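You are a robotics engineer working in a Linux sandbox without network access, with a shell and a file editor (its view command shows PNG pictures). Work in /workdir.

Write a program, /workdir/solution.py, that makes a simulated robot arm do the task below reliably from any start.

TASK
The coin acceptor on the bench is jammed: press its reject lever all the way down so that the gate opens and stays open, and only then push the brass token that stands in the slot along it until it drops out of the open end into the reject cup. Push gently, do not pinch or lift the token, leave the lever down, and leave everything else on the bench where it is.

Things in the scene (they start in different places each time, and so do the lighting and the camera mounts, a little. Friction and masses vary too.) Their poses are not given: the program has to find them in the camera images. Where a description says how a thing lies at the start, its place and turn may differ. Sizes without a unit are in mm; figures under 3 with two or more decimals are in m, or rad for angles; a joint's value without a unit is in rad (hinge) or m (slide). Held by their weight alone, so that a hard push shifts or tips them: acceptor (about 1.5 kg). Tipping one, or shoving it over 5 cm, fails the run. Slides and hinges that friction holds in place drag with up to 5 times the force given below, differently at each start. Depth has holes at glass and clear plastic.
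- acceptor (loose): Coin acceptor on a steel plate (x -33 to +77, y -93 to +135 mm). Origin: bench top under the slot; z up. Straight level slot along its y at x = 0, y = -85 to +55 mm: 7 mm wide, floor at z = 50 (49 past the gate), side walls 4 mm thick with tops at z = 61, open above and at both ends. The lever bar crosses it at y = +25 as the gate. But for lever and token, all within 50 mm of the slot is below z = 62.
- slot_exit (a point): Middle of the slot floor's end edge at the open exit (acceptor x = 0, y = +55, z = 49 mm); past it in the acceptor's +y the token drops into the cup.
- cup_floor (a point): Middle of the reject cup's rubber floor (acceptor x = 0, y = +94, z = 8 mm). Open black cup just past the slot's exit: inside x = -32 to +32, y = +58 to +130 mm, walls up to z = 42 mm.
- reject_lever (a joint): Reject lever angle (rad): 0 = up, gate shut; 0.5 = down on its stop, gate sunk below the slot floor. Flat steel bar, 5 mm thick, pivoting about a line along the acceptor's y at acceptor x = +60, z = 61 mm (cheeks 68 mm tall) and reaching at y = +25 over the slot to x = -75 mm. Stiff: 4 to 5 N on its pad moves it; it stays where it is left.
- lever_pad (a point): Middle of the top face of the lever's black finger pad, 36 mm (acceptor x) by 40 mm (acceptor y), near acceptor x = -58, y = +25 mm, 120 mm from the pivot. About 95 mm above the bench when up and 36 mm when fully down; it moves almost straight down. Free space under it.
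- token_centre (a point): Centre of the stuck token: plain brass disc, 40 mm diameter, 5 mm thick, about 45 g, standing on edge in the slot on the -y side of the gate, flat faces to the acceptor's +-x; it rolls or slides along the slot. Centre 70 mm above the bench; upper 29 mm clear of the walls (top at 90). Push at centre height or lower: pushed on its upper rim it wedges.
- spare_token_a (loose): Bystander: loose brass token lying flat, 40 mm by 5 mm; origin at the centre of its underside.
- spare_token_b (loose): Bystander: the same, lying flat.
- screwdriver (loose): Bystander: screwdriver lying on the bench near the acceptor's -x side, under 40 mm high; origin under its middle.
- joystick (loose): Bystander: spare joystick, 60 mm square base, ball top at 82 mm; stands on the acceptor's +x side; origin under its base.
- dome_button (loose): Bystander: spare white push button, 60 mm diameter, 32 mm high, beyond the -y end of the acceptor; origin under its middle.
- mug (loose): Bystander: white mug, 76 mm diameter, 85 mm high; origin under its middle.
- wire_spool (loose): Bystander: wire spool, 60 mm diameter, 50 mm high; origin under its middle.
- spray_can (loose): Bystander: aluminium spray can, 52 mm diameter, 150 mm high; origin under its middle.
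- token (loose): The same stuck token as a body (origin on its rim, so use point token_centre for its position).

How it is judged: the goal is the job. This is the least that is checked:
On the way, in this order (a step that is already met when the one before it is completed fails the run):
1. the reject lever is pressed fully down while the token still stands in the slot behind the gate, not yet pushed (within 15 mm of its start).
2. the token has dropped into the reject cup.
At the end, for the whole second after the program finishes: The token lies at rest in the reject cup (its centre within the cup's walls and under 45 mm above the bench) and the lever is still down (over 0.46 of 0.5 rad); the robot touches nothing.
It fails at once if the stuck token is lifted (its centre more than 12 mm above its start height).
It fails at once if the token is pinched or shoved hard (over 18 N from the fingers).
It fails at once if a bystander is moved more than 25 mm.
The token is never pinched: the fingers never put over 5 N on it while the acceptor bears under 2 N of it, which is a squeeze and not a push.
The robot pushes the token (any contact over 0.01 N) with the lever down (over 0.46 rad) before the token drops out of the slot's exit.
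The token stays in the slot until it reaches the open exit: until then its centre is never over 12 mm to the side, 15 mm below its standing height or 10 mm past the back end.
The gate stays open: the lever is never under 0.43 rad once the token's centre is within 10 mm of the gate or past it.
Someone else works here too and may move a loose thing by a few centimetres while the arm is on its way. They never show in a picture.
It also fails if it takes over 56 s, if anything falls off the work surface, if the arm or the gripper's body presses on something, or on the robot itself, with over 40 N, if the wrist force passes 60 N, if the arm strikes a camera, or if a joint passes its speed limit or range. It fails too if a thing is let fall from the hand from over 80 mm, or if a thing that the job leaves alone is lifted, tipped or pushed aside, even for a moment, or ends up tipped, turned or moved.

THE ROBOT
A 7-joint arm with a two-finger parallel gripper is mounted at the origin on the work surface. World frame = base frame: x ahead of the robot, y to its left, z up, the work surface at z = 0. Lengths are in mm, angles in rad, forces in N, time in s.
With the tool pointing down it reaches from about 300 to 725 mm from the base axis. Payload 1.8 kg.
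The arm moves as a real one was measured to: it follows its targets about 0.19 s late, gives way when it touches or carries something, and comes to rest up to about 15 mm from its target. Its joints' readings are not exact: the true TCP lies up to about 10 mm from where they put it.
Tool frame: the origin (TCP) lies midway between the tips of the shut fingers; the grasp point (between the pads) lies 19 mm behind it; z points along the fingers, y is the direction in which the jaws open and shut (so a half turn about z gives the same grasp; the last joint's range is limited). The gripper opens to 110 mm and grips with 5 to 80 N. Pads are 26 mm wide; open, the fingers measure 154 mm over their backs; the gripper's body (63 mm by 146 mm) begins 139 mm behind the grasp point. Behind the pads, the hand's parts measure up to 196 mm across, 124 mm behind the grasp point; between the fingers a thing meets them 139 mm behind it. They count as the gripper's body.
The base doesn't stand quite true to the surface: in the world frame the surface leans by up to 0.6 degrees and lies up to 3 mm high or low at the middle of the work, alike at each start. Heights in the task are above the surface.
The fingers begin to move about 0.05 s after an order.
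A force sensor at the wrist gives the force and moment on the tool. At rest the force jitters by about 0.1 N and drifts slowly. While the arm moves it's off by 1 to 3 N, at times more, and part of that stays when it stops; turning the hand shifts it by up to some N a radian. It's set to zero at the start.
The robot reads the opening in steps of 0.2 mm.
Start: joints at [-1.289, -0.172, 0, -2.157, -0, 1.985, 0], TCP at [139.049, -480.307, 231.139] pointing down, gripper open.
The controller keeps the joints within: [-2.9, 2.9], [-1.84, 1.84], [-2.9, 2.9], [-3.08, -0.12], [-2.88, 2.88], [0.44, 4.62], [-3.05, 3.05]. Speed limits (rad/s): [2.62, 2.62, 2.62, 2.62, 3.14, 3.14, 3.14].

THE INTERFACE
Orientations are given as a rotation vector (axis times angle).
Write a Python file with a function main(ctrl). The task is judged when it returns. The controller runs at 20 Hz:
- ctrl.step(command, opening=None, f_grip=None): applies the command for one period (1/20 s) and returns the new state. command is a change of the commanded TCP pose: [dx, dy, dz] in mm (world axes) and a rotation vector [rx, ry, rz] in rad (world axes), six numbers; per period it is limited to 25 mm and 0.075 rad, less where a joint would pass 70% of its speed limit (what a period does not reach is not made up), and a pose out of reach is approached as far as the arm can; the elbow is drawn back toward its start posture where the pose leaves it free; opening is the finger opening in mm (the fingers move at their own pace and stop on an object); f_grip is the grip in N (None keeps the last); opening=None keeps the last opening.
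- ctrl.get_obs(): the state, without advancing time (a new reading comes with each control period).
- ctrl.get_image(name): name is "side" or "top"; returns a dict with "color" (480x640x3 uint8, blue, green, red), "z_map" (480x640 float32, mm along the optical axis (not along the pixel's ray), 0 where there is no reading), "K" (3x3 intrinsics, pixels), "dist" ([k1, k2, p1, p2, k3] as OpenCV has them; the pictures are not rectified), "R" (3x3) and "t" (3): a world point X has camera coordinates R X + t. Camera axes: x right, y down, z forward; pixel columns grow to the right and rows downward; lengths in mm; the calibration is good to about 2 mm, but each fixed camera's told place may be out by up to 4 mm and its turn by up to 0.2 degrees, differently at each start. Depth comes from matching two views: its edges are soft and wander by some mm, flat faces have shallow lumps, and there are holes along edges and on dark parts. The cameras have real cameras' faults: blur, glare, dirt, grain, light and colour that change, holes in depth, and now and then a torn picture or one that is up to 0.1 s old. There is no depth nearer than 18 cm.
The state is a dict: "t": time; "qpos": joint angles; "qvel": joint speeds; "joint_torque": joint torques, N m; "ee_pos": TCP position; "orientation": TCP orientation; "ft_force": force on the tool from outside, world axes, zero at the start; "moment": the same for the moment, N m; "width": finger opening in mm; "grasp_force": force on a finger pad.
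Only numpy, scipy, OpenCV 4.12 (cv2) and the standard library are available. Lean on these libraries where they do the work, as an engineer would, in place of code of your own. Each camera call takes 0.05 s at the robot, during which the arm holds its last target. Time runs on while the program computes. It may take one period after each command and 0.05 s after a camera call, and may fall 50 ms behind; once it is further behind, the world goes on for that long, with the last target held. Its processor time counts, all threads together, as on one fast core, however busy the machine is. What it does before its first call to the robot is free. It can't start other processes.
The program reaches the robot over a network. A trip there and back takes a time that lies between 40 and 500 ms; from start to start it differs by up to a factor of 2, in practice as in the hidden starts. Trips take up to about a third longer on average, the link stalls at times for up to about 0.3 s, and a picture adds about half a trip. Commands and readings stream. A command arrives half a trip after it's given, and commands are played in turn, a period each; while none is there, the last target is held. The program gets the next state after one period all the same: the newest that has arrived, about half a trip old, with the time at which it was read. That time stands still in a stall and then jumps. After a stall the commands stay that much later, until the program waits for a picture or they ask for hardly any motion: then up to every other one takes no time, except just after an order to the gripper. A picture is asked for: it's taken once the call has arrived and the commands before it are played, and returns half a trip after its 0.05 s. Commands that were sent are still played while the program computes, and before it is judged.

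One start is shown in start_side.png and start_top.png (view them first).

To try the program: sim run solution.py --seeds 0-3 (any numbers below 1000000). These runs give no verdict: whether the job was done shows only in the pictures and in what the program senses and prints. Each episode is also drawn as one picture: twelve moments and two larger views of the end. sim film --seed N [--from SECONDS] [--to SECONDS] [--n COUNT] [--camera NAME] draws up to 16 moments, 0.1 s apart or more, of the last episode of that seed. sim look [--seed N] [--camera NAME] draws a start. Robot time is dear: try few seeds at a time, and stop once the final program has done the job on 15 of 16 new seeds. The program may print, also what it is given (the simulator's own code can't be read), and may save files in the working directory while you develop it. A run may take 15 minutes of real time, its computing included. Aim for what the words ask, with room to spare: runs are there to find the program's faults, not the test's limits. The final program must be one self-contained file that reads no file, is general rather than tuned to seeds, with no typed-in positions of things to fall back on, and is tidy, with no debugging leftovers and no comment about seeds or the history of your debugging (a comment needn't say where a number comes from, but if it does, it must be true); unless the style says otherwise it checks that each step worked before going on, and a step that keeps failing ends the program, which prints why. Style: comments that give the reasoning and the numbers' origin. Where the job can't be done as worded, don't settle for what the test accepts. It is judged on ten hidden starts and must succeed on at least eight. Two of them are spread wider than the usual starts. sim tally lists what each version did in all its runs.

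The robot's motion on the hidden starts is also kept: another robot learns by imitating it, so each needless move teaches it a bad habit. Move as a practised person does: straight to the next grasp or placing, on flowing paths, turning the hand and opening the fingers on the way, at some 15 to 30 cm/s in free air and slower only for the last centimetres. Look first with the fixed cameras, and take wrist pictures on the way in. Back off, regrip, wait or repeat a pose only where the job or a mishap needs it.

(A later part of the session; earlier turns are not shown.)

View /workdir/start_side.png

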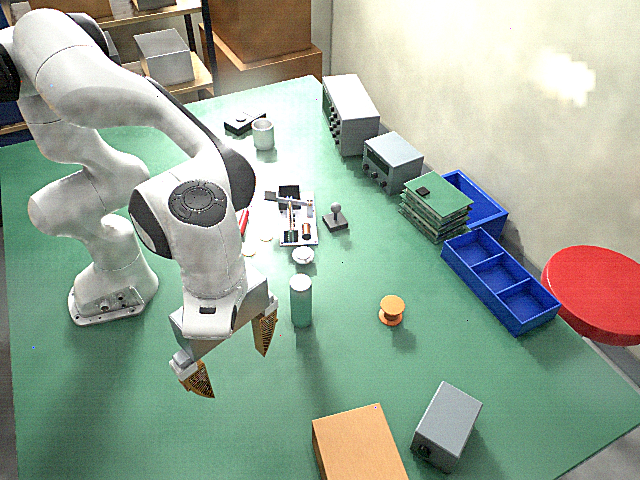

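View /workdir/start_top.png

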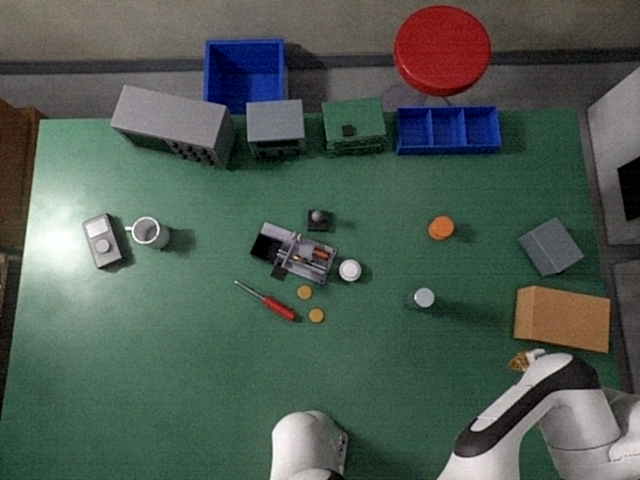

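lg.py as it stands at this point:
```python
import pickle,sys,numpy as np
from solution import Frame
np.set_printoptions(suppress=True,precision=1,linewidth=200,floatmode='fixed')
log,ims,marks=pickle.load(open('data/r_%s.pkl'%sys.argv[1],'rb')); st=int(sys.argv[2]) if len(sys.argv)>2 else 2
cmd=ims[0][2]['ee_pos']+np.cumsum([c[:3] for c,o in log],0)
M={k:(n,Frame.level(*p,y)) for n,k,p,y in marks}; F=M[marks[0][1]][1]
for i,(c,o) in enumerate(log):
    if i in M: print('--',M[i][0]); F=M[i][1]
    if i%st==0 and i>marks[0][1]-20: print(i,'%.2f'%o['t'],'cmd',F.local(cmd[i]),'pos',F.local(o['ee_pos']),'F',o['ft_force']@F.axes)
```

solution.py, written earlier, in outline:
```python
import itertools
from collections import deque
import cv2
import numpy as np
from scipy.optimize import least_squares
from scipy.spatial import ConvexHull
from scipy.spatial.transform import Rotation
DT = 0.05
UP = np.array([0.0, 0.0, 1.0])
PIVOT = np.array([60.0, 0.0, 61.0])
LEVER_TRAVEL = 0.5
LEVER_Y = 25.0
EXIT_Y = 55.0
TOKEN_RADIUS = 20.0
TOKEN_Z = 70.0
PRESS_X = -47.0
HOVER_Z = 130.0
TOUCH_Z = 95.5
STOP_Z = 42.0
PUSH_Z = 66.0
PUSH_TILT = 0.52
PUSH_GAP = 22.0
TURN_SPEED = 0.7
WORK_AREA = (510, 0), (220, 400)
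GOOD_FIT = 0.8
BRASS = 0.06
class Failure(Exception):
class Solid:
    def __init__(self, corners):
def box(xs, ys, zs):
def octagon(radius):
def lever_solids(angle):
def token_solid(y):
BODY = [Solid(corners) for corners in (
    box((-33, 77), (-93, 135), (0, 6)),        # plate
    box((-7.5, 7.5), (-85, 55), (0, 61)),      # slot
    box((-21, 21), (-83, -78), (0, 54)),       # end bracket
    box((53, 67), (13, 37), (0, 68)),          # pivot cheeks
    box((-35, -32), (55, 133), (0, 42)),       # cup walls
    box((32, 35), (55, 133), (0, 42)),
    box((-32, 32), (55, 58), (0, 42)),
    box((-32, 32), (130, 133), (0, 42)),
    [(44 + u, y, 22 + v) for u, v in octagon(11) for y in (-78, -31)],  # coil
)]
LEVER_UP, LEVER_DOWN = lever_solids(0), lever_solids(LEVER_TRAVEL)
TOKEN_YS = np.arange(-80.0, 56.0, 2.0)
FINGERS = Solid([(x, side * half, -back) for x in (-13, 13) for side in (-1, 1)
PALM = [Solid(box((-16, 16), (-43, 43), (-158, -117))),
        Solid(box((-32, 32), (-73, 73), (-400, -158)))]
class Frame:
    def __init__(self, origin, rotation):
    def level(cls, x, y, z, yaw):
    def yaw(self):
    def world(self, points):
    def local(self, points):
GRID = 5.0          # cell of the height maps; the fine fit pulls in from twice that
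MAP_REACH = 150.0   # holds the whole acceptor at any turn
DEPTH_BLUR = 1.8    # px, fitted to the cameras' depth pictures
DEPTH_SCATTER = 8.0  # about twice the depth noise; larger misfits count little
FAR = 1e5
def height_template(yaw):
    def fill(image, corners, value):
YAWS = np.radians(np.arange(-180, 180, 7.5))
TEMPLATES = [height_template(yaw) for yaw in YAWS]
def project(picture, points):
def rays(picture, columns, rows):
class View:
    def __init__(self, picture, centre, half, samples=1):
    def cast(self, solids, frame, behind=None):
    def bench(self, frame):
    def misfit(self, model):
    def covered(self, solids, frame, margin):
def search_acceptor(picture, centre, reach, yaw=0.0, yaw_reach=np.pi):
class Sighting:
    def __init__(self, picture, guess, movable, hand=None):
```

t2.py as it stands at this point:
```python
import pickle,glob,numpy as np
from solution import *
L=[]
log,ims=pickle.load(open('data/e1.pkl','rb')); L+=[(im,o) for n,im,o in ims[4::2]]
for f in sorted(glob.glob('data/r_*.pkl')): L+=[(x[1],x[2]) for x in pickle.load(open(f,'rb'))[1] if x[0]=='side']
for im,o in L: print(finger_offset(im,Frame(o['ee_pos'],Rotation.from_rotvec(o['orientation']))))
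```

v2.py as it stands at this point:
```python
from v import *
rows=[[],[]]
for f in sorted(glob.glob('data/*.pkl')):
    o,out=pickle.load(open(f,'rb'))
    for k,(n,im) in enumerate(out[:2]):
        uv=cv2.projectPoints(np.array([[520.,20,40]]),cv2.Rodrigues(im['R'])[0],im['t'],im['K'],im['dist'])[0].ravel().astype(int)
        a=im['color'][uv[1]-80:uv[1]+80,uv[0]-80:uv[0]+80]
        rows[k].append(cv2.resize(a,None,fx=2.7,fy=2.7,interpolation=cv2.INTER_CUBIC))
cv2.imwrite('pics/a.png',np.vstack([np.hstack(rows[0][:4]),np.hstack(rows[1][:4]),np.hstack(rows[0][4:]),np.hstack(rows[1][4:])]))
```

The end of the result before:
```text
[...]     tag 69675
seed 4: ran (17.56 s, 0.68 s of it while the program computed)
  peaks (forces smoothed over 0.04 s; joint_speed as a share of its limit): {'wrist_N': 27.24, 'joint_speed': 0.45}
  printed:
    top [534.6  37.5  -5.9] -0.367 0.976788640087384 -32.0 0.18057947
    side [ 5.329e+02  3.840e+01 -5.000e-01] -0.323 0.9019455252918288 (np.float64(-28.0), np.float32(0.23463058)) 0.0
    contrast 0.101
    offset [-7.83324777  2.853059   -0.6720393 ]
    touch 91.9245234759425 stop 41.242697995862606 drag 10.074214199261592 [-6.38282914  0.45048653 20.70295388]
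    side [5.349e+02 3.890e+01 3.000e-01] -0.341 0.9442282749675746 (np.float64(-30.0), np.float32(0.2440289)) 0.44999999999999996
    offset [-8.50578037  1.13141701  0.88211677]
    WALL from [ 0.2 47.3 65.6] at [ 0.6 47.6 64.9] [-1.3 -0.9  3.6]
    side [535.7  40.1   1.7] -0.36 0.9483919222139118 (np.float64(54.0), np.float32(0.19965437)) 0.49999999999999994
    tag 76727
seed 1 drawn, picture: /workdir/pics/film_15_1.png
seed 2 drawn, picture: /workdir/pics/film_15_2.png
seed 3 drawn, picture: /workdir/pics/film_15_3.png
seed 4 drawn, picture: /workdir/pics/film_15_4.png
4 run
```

```bash
cd /workdir; python3 lg.py 16950 2; python3 lg.py 76727 3 | tail -n +6; cat > e.py <<'E'
import pickle,glob,sys,numpy as np,cv2
from solution import *
rows=[]
for f in sorted(glob.glob('data/r_*.pkl')):
    log,ims,marks=pickle.load(open(f,'rb')); A=Frame.level(*marks[0][2],marks[0][3]); T=[]
    for n,im,o,k in ims[1:7]:
        V=View(im,A.world((0,35,50)),42); a=cv2.resize(V.colour.astype(np.uint8),None,fx=3.5,fy=3.5,interpolation=cv2.INTER_CUBIC); cv2.putText(a,'%s %.1f'%(f[7:-4],o['t']),(0,15),0,.5,(0,0,255)); T.append(a)
    rows.append(np.hstack(T))
cv2.imwrite('pics/a.png',np.vstack(rows))
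E
python3 e.py
```

View /workdir/pics/a.png

```text
58 3.42 cmd [-103.6   -8.2  179.8] pos [-165.9  -53.1  204.5] F [4.0 3.9 0.7]
60 3.52 cmd [-88.5   4.6 165.7] pos [-146.3  -35.8  200.2] F [0.7 5.3 0.1]
62 3.62 cmd [-75.2  15.9 151.9] pos [-128.0  -19.3  192.7] F [ 2.7  4.0 -0.8]
64 3.73 cmd [-65.0  24.6 141.0] pos [-111.9   -5.5  181.7] F [ 3.6  4.6 -0.4]
66 3.83 cmd [-58.5  30.1 134.1] pos [-97.8   6.2 168.2] F [ 2.7  4.0 -0.4]
68 3.92 cmd [-55.6  32.6 131.0] pos [-85.9  16.8 154.2] F [ 1.7  5.0 -1.5]
70 4.03 cmd [-54.8  33.2 130.2] pos [-76.3  25.8 142.1] F [ 1.6  5.4 -1.0]
72 4.12 cmd [-54.8  33.3 130.2] pos [-69.5  32.4 133.3] F [ 2.4  4.4 -0.6]
74 4.22 cmd [-54.8  33.3 130.2] pos [-65.4  36.2 128.4] F [ 2.8  4.4 -1.1]
76 4.33 cmd [-54.8  33.3 130.2] pos [-63.3  37.2 126.9] F [ 2.4  4.5 -0.3]
-- press
78 4.82 cmd [-51.6  30.6 128.6] pos [-60.8  36.3 128.6] F [ 2.5  4.6 -0.2]
80 4.92 cmd [-47.7  27.2 125.6] pos [-60.8  36.3 128.6] F [ 2.4  4.3 -0.2]
82 5.01 cmd [-44.5  24.9 121.3] pos [-60.6  35.3 128.6] F [1.8 4.8 0.1]
84 5.12 cmd [-42.1  23.8 116.7] pos [-58.9  32.3 128.1] F [2.3 4.5 0.7]
86 5.22 cmd [-41.2  24.3 112.0] pos [-56.0  29.0 126.1] F [2.5 4.7 0.3]
88 5.33 cmd [-40.6  24.8 106.7] pos [-52.9  26.3 121.8] F [1.8 4.1 0.8]
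90 5.42 cmd [-40.4  25.2 101.5] pos [-50.8  25.4 116.7] F [ 2.3  3.8 -0.3]
92 5.53 cmd [-40.2  24.9  96.5] pos [-49.5  26.0 111.0] F [2.8 3.8 0.5]
94 5.62 cmd [-40.1  24.0  91.6] pos [-48.4  27.1 106.1] F [ 2.2  4.8 -0.1]
96 5.72 cmd [-40.3  22.8  86.6] pos [-47.3  28.0 101.2] F [ 2.0  4.6 -0.5]
98 5.82 cmd [-40.7  21.8  81.6] pos [-46.3  28.0  96.8] F [ 2.1  4.5 -0.3]
100 5.92 cmd [-41.4  21.3  76.5] pos [-45.8  27.4  92.9] F [-0.2  6.3  8.1]
102 6.03 cmd [-41.3  22.5  71.2] pos [-45.9  27.5  92.5] F [-0.7  5.9  8.5]
104 6.12 cmd [-41.6  22.9  64.9] pos [-45.8  27.4  92.4] F [-0.8  6.3  9.5]
106 6.22 cmd [-42.1  23.2  58.2] pos [-45.7  27.4  91.2] F [-1.2  6.2 10.4]
108 6.33 cmd [-42.6  23.5  51.3] pos [-46.2  27.4  87.1] F [-1.8  5.8  9.7]
110 6.42 cmd [-43.3  23.8  44.3] pos [-47.1  27.5  81.5] F [-1.2  5.8 10.2]
112 6.51 cmd [-43.9  24.1  37.4] pos [-47.8  27.5  74.8] F [-1.0  5.0  9.6]
114 6.62 cmd [-44.5  24.3  30.4] pos [-48.0  27.6  66.6] F [-1.0  5.7  9.0]
116 6.71 cmd [-45.0  24.6  25.5] pos [-47.8  27.7  59.8] F [-1.9  4.9 10.1]
118 6.82 cmd [-45.6  24.8  21.9] pos [-47.0  27.7  52.2] F [0.1 5.6 8.1]
120 6.92 cmd [-46.1  25.0  19.0] pos [-45.9  27.8  45.5] F [0.3 5.6 9.0]
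122 7.03 cmd [-46.6  25.2  16.3] pos [-45.3  27.8  43.9] F [-5.0  5.7 19.8]
124 7.12 cmd [-47.3  25.5  13.7] pos [-45.5  27.8  43.8] F [-3.2  5.3 20.2]
126 7.21 cmd [-48.2  25.8  11.2] pos [-45.5  27.8  43.8] F [-3.5  5.0 20.4]
-- unload
128 7.32 cmd [-51.1  25.1  11.0] pos [-45.5  27.9  43.6] F [-4.0  5.1 22.5]
130 7.42 cmd [-50.8  25.3  33.3] pos [-45.5  27.9  43.4] F [-4.9  5.3 25.2]
132 7.52 cmd [-49.9  25.4  53.3] pos [-45.6  27.8  43.5] F [-4.0  6.0 24.5]
134 7.62 cmd [-49.7  25.5  55.8] pos [-45.3  27.9  44.8] F [-1.7  5.8  9.4]
-- push
136 8.06 cmd [-50.4  25.8  54.9] pos [-44.6  25.9  47.6] F [2.3 4.3 0.4]
138 8.16 cmd [-50.4  24.8  59.7] pos [-44.6  25.9  47.6] F [2.8 4.2 0.0]
140 8.26 cmd [-50.0  21.3  69.2] pos [-44.7  25.6  47.6] F [ 2.3  4.3 -0.0]
142 8.36 cmd [-48.7  13.1  79.1] pos [-45.6  23.9  48.4] F [ 2.3  4.5 -0.6]
144 8.46 cmd [-46.4   0.4  85.8] pos [-47.6  22.5  51.5] F [ 2.3  5.4 -1.0]
146 8.57 cmd [-43.5 -14.4  90.5] pos [-49.2  19.1  59.6] F [ 2.2  6.0 -1.1]
148 8.66 cmd [-40.6 -29.5  95.0] pos [-49.2  10.7  68.9] F [ 1.8  6.1 -0.5]
150 8.77 cmd [-37.4 -44.2  99.2] pos [-49.0  -5.5  80.2] F [3.3 3.9 0.3]
152 8.87 cmd [-32.8 -57.0 101.9] pos [-49.7 -22.7  89.9] F [1.3 3.2 0.5]
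154 8.96 cmd [-25.5 -66.2 101.6] pos [-50.0 -37.6  96.9] F [1.5 3.7 0.5]
156 9.05 cmd [-16.0 -72.4  99.0] pos [-48.9 -51.0 101.8] F [2.8 2.3 0.3]
158 9.16 cmd [ -6.4 -77.2  95.4] pos [-44.5 -64.5 104.4] F [1.7 2.5 1.2]
160 9.26 cmd [  0.7 -80.4  91.5] pos [-37.2 -73.6 103.4] F [2.2 2.6 0.9]
162 9.37 cmd [  3.8 -81.5  87.0] pos [-26.9 -79.6  99.5] F [1.9 1.9 0.6]
164 9.46 cmd [  4.4 -81.0  82.1] pos [-18.0 -82.7  94.7] F [ 2.6  3.3 -0.3]
166 9.57 cmd [  4.4 -80.3  77.2] pos [ -9.4 -84.9  87.8] F [3.2 2.8 0.9]
168 9.66 cmd [  4.4 -79.4  72.4] pos [ -4.9 -85.6  81.6] F [2.6 2.2 0.3]
170 9.77 cmd [  4.4 -78.1  68.6] pos [ -3.4 -84.6  75.3] F [2.7 2.8 0.7]
172 9.86 cmd [  5.9 -73.1  67.3] pos [ -3.9 -82.8  71.3] F [2.6 2.7 0.1]
174 9.95 cmd [  7.3 -69.1  67.2] pos [ -4.7 -80.9  68.3] F [ 2.3  2.7 -0.2]
176 10.06 cmd [  8.7 -65.6  67.7] pos [ -5.0 -78.0  66.2] F [2.8 2.7 0.3]
178 10.16 cmd [  9.7 -63.0  68.1] pos [ -3.8 -74.3  65.5] F [2.1 2.2 0.9]
180 10.26 cmd [  9.7 -60.2  67.8] pos [ -1.8 -70.4  65.8] F [2.8 2.6 0.7]
182 10.36 cmd [  9.0 -56.0  67.5] pos [  0.2 -66.8  66.1] F [2.8 2.8 0.4]
184 10.46 cmd [  7.9 -50.9  67.3] pos [  1.7 -63.9  66.4] F [2.7 3.1 0.6]
186 10.56 cmd [  6.8 -45.4  67.0] pos [  3.1 -61.5  66.7] F [ 2.2  2.6 -0.3]
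188 10.66 cmd [  5.5 -39.9  66.8] pos [  4.5 -58.5  66.6] F [2.3 2.7 0.7]
190 10.76 cmd [  3.9 -34.4  66.8] pos [  5.3 -54.4  65.3] F [2.1 3.0 0.2]
192 10.87 cmd [  2.5 -28.9  67.6] pos [  6.0 -50.1  64.2] F [1.8 1.4 4.1]
194 10.96 cmd [  1.0 -23.4  68.3] pos [  6.5 -46.8  64.7] F [2.8 1.9 3.1]
196 11.06 cmd [ -0.3 -17.9  68.4] pos [  6.2 -41.7  64.6] F [2.0 2.1 2.7]
198 11.16 cmd [ -1.3 -12.4  68.7] pos [  5.4 -36.0  64.8] F [2.8 1.8 1.5]
200 11.26 cmd [-1.8 -6.9 68.8] pos [  4.1 -30.0  64.8] F [3.5 2.2 1.9]
202 11.36 cmd [-2.1 -1.4 69.0] pos [  4.1 -24.7  65.0] F [4.1 2.2 1.3]
204 11.46 cmd [-2.7  4.1 69.1] pos [  4.2 -19.6  65.1] F [4.0 1.9 1.0]
206 11.57 cmd [-3.5  9.6 69.3] pos [  4.4 -13.9  65.1] F [3.9 1.9 0.4]
208 11.66 cmd [-4.4 15.1 69.4] pos [ 4.5 -8.9 65.1] F [3.8 1.6 0.8]
210 11.76 cmd [-5.3 20.6 69.6] pos [ 4.7 -3.3 65.2] F [4.9 1.9 0.8]
212 11.87 cmd [-6.2 26.1 69.7] pos [ 4.8  2.7 65.3] F [4.5 2.3 0.9]
214 11.96 cmd [-7.1 31.6 69.7] pos [ 4.8  7.7 65.5] F [5.4 1.7 1.1]
216 12.07 cmd [-8.0 37.1 69.7] pos [ 4.9 13.4 65.8] F [5.6 1.7 0.6]
218 12.16 cmd [-8.9 42.6 69.6] pos [ 4.9 18.1 66.2] F [6.0 1.9 0.7]
220 12.26 cmd [-9.8 47.3 69.3] pos [ 4.7 23.2 66.7] F [5.9 2.2 1.5]
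222 12.36 cmd [-10.5  50.3  68.9] pos [ 4.6 28.3 67.3] F [6.0 1.5 1.4]
224 12.46 cmd [-11.3  51.4  68.3] pos [ 4.4 33.2 67.8] F [5.8 1.7 2.4]
226 12.56 cmd [-11.9  51.5  67.7] pos [ 3.5 37.8 68.2] F [6.0 1.5 2.3]
-- out
228 12.66 cmd [-11.2  51.5  67.7] pos [ 2.0 41.0 68.2] F [5.2 2.1 2.6]
230 12.77 cmd [-11.1  51.5  67.1] pos [ 0.5 42.5 67.9] F [4.7 1.9 2.7]
232 12.87 cmd [-10.6  53.4  66.7] pos [-0.2 42.8 67.9] F [5.4 1.8 2.3]
234 12.97 cmd [-10.3  53.7  66.6] pos [-0.2 42.9 67.8] F [5.6 1.8 2.5]
236 13.06 cmd [-10.3  52.8  65.9] pos [-0.0 43.2 67.7] F [5.2 1.6 2.4]
238 13.16 cmd [-10.3  52.6  65.0] pos [ 0.2 44.1 67.4] F [5.1 1.9 2.1]
240 13.27 cmd [-10.3  52.6  64.1] pos [ 0.3 44.7 67.1] F [5.9 2.3 2.1]
242 13.36 cmd [-10.3  52.6  63.1] pos [ 0.4 44.8 67.0] F [5.8 2.0 2.5]
244 13.47 cmd [-10.3  52.6  62.1] pos [ 0.5 44.9 66.8] F [5.9 2.0 2.8]
246 13.54 cmd [-10.3  52.6  61.1] pos [ 0.5 45.1 66.6] F [6.0 2.3 2.5]
248 13.67 cmd [-10.3  52.6  60.1] pos [ 0.7 45.4 66.1] F [6.3 2.2 2.3]
250 13.77 cmd [-10.3  52.6  59.1] pos [-0.1 45.9 65.3] F [6.0 2.5 1.4]
252 13.86 cmd [-10.3  52.6  58.1] pos [-1.1 46.4 64.3] F [5.6 2.5 2.5]
254 13.97 cmd [-10.3  52.6  57.1] pos [-1.2 46.4 64.2] F [5.0 2.1 2.9]
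256 14.07 cmd [-10.3  52.6  56.1] pos [-1.1 46.4 64.2] F [5.0 2.0 3.7]
258 14.16 cmd [-10.3  52.6  55.1] pos [-1.1 46.4 64.1] F [5.2 2.1 4.2]
260 14.27 cmd [-10.3  52.6  54.1] pos [-1.1 46.5 63.9] F [5.1 1.8 4.5]
262 14.35 cmd [-10.3  52.6  53.1] pos [-1.1 46.5 63.9] F [4.9 1.7 4.9]
264 14.46 cmd [-10.3  52.6  52.1] pos [-1.1 46.4 63.8] F [4.8 2.0 4.9]
266 14.56 cmd [-10.3  52.6  51.1] pos [-1.1 46.5 63.7] F [4.9 2.0 5.7]
268 14.66 cmd [-9.7 54.9 48.5] pos [-1.1 46.5 63.6] F [4.7 1.8 5.9]
270 14.76 cmd [-9.4 55.1 51.7] pos [-1.0 46.5 63.5] F [4.8 1.7 6.6]
272 14.86 cmd [-9.5 51.6 63.2] pos [-1.0 46.6 63.3] F [4.0 0.5 8.6]
274 14.97 cmd [-9.7 47.8 78.0] pos [-1.0 46.6 63.3] F [3.9 0.7 8.3]
276 15.07 cmd [-9.8 45.4 90.1] pos [-0.6 46.2 64.0] F [2.9 2.9 3.4]
278 15.16 cmd [-9.8 44.1 99.0] pos [-0.4 46.0 65.8] F [ 2.6  2.9 -0.5]
280 15.27 cmd [ -9.8  43.4 106.6] pos [ 0.4 45.4 71.6] F [ 2.1  3.6 -0.9]
282 15.36 cmd [ -9.8  42.7 114.0] pos [ 1.5 43.0 79.4] F [ 2.5  1.1 -0.6]
284 15.46 cmd [ -9.8  42.0 121.4] pos [ 1.6 42.3 90.1] F [2.2 2.1 0.0]
286 15.53 cmd [ -9.8  41.3 128.8] pos [ 0.9 43.5 98.6] F [2.5 3.4 0.3]
288 15.67 cmd [ -9.8  40.7 135.9] pos [ -0.0  46.1 112.3] F [ 2.2  4.2 -0.1]
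290 15.76 cmd [ -9.5  36.4 140.7] pos [ -1.0  48.7 120.2] F [ 3.1  5.3 -0.3]
292 15.86 cmd [ -8.2  33.7 142.7] pos [ -2.8  48.7 126.6] F [1.7 4.3 0.3]
294 15.96 cmd [ -7.4  31.9 143.0] pos [ -4.6  46.1 131.8] F [2.1 4.3 0.8]
296 16.06 cmd [ -7.7  33.3 143.1] pos [ -4.8  43.8 136.7] F [ 1.8  4.1 -0.6]
298 16.16 cmd [ -8.3  34.7 143.3] pos [ -4.1  42.4 140.0] F [2.5 5.6 0.3]
66 3.68 cmd [-52.3  27.0 123.9] pos [-63.3  25.2 121.6] F [ 2.3  0.3 -0.7]
-- press
69 4.22 cmd [-49.1  26.7 122.4] pos [-59.6  26.5 122.4] F [ 2.3 -0.3  0.1]
72 4.37 cmd [-43.9  25.7 117.2] pos [-59.6  26.4 122.4] F [ 2.2 -0.3 -0.2]
75 4.52 cmd [-40.8  25.9 110.4] pos [-57.7  25.0 122.0] F [1.7 0.0 0.1]
78 4.67 cmd [-39.6  26.9 103.3] pos [-53.3  23.7 118.4] F [2.4 0.2 0.3]
81 4.83 cmd [-39.7  27.6  95.5] pos [-50.1  23.6 111.6] F [ 2.8 -0.1  0.9]
84 4.97 cmd [-39.7  27.4  87.9] pos [-48.7  24.8 104.0] F [ 1.6 -0.2 -0.0]
87 5.12 cmd [-39.6  26.4  80.4] pos [-47.8  26.5  96.4] F [ 2.3 -0.3 -0.5]
90 5.28 cmd [-40.0  26.0  72.8] pos [-47.6  27.1  90.9] F [-0.1 -0.7  8.2]
93 5.42 cmd [-40.4  26.2  63.7] pos [-47.5  27.1  90.8] F [-1.2 -0.7  9.1]
96 5.58 cmd [-41.0  26.1  53.5] pos [-47.5  27.3  88.1] F [-1.4 -0.7  9.4]
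99 5.72 cmd [-41.7  25.9  43.1] pos [-49.0  27.4  79.8] F [-1.6 -1.0  9.9]
102 5.88 cmd [-42.5  25.6  32.7] pos [-49.9  27.6  68.8] F [-2.1 -1.1  9.1]
105 6.02 cmd [-43.4  25.3  24.3] pos [-49.7  27.6  58.6] F [-1.2 -0.3  9.6]
108 6.17 cmd [-44.1  25.1  19.2] pos [-48.6  27.7  48.0] F [-0.6 -0.1  8.5]
111 6.31 cmd [-44.7  24.9  15.1] pos [-47.4  27.7  41.1] F [-4.2 -1.7 22.7]
114 6.47 cmd [-45.7  24.6  11.3] pos [-47.4  27.8  41.3] F [-4.2 -2.4 19.4]
-- unload
117 6.62 cmd [-47.5  22.9   6.7] pos [-47.5  27.8  41.2] F [-4.4 -2.1 21.4]
120 6.77 cmd [-48.0  22.3  30.8] pos [-47.5  27.9  40.9] F [-5.1 -2.6 25.3]
123 6.92 cmd [-47.5  23.1  53.2] pos [-47.5  27.8  41.4] F [-3.1 -0.7 18.6]
-- push
126 7.45 cmd [-49.5  19.1  55.0] pos [-45.8  21.3  47.4] F [ 2.2 -0.1 -0.1]
129 7.60 cmd [-49.4  16.8  64.1] pos [-45.9  21.4  47.4] F [ 2.3  0.3 -0.2]
132 7.75 cmd [-47.6   6.5  79.5] pos [-44.8  20.5  48.3] F [ 2.2  0.6 -0.9]
135 7.89 cmd [-43.2 -13.0  89.5] pos [-42.1  20.5  54.7] F [ 2.7  2.0 -1.0]
138 8.04 cmd [-38.1 -35.1  97.1] pos [-37.6  13.6  68.2] F [ 2.0  1.7 -0.0]
141 8.19 cmd [-30.8 -54.2 101.9] pos [-30.8  -9.8  81.2] F [ 2.9 -1.2 -0.1]
144 8.35 cmd [-18.1 -65.6 100.1] pos [-26.7 -41.2  90.1] F [ 1.8 -0.2 -0.5]
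147 8.50 cmd [ -3.6 -72.8  94.9] pos [-23.5 -65.0  94.7] F [ 0.9 -2.4 -1.2]
150 8.65 cmd [  4.6 -76.3  88.7] pos [-20.0 -77.4  96.5] F [ 1.8 -1.6 -1.1]
153 8.80 cmd [  6.0 -75.9  81.5] pos [-11.4 -80.7  94.8] F [ 2.6 -0.4 -0.5]
156 8.93 cmd [  6.0 -74.8  74.1] pos [ -3.5 -82.0  89.0] F [ 2.9 -0.2 -0.9]
159 9.09 cmd [  6.0 -72.9  68.3] pos [ -0.8 -81.7  79.5] F [ 2.7 -0.9 -0.4]
162 9.25 cmd [  7.0 -65.8  66.8] pos [ -2.7 -78.7  71.6] F [ 2.7 -0.8 -1.5]
165 9.39 cmd [  8.9 -61.2  67.1] pos [ -4.2 -74.9  67.1] F [ 2.3 -0.7 -1.1]
168 9.55 cmd [ 10.3 -57.3  67.2] pos [ -3.4 -68.6  65.5] F [ 2.6 -0.5 -0.3]
171 9.70 cmd [ 10.5 -51.0  67.1] pos [ -1.4 -63.2  66.2] F [ 2.1 -0.6 -0.9]
174 9.85 cmd [  9.8 -43.0  66.6] pos [  0.2 -59.0  66.7] F [ 2.3 -1.4 -1.1]
177 9.99 cmd [  9.0 -34.8  66.4] pos [  0.8 -54.1  66.4] F [ 2.1 -1.0 -0.6]
180 10.13 cmd [  8.6 -26.5  66.5] pos [  0.8 -47.0  65.9] F [ 2.2 -0.8 -1.1]
183 10.29 cmd [  8.4 -18.3  66.8] pos [  0.5 -38.4  65.6] F [ 1.9 -0.9 -0.9]
186 10.44 cmd [  8.5 -10.0  66.9] pos [  0.2 -30.7  65.8] F [ 2.0 -0.5 -1.3]
189 10.60 cmd [ 8.6 -1.8 66.8] pos [ -0.1 -23.1  66.1] F [ 2.4 -0.9 -1.6]
192 10.75 cmd [ 8.8  6.5 66.6] pos [ -0.5 -15.6  66.2] F [ 2.4 -1.2 -1.8]
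195 10.90 cmd [ 9.1 14.7 66.5] pos [-0.7 -7.6 66.2] F [ 1.5 -0.6 -1.1]
198 11.05 cmd [ 9.3 23.0 66.5] pos [-0.5  0.6 66.1] F [ 1.8 -0.1 -0.7]
201 11.19 cmd [ 9.4 31.2 66.6] pos [-0.2  8.3 66.0] F [ 2.4 -1.0 -1.4]
204 11.35 cmd [ 9.2 39.5 66.7] pos [ 0.1 16.8 65.9] F [ 1.8 -0.9 -1.7]
207 11.50 cmd [ 9.1 47.5 66.7] pos [ 0.2 24.9 65.8] F [ 3.1 -0.3 -1.7]
210 11.64 cmd [ 8.9 52.7 66.8] pos [ 0.2 32.5 65.9] F [ 3.0 -0.5 -2.0]
213 11.80 cmd [ 8.9 53.8 66.8] pos [ 0.1 40.7 65.9] F [ 2.6 -0.2 -1.0]
-- out
216 11.94 cmd [ 9.0 53.8 66.8] pos [-0.1 45.8 65.8] F [ 2.5 -0.4 -0.7]
219 12.09 cmd [ 9.0 53.8 66.9] pos [ 0.0 47.2 65.6] F [ 2.3 -0.4 -1.0]
222 12.25 cmd [ 9.0 54.1 66.5] pos [ 0.3 47.3 65.6] F [ 2.5 -0.0 -1.6]
225 12.40 cmd [ 9.0 53.9 64.9] pos [ 0.4 47.3 65.7] F [ 2.5 -0.5 -1.1]
228 12.53 cmd [ 9.0 53.9 63.4] pos [ 0.4 47.3 65.5] F [ 2.4 -0.5 -0.7]
231 12.69 cmd [ 9.0 53.9 61.9] pos [ 0.5 47.4 65.2] F [ 1.9 -0.9  0.5]
234 12.84 cmd [ 9.0 53.9 60.4] pos [ 0.5 47.5 65.1] F [ 1.6 -1.5  1.2]
237 13.00 cmd [ 9.0 53.9 58.9] pos [ 0.6 47.6 64.9] F [ 1.2 -1.8  2.3]
240 13.15 cmd [ 8.5 55.7 60.0] pos [ 0.7 47.7 64.8] F [ 0.8 -2.3  2.8]
243 13.30 cmd [ 8.5 51.8 73.5] pos [ 0.8 47.9 64.7] F [ 0.7 -2.3  3.7]
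246 13.44 cmd [ 8.7 47.3 91.6] pos [ 1.1 48.0 65.0] F [ 0.9 -0.9  1.9]
249 13.59 cmd [  8.7  45.6 104.3] pos [ 4.9 48.7 68.3] F [ 1.5 -0.1 -2.3]
252 13.74 cmd [  8.7  44.6 115.4] pos [11.2 44.7 77.8] F [ 2.3 -2.3 -2.2]
255 13.90 cmd [  8.7  43.6 126.5] pos [13.1 44.4 93.7] F [ 2.7 -0.6 -1.3]
258 14.05 cmd [  8.7  42.6 137.3] pos [ 10.4  48.5 109.2] F [ 2.0  0.4 -0.4]
261 14.19 cmd [  5.9  37.0 143.2] pos [  6.9  50.0 121.3] F [2.4 0.1 0.1]
264 14.35 cmd [  4.8  34.2 144.1] pos [  3.6  48.2 133.1] F [ 1.8  0.5 -0.1]
267 14.50 cmd [  6.4  37.5 144.5] pos [  1.9  45.5 140.4] F [2.1 0.2 1.4]
```

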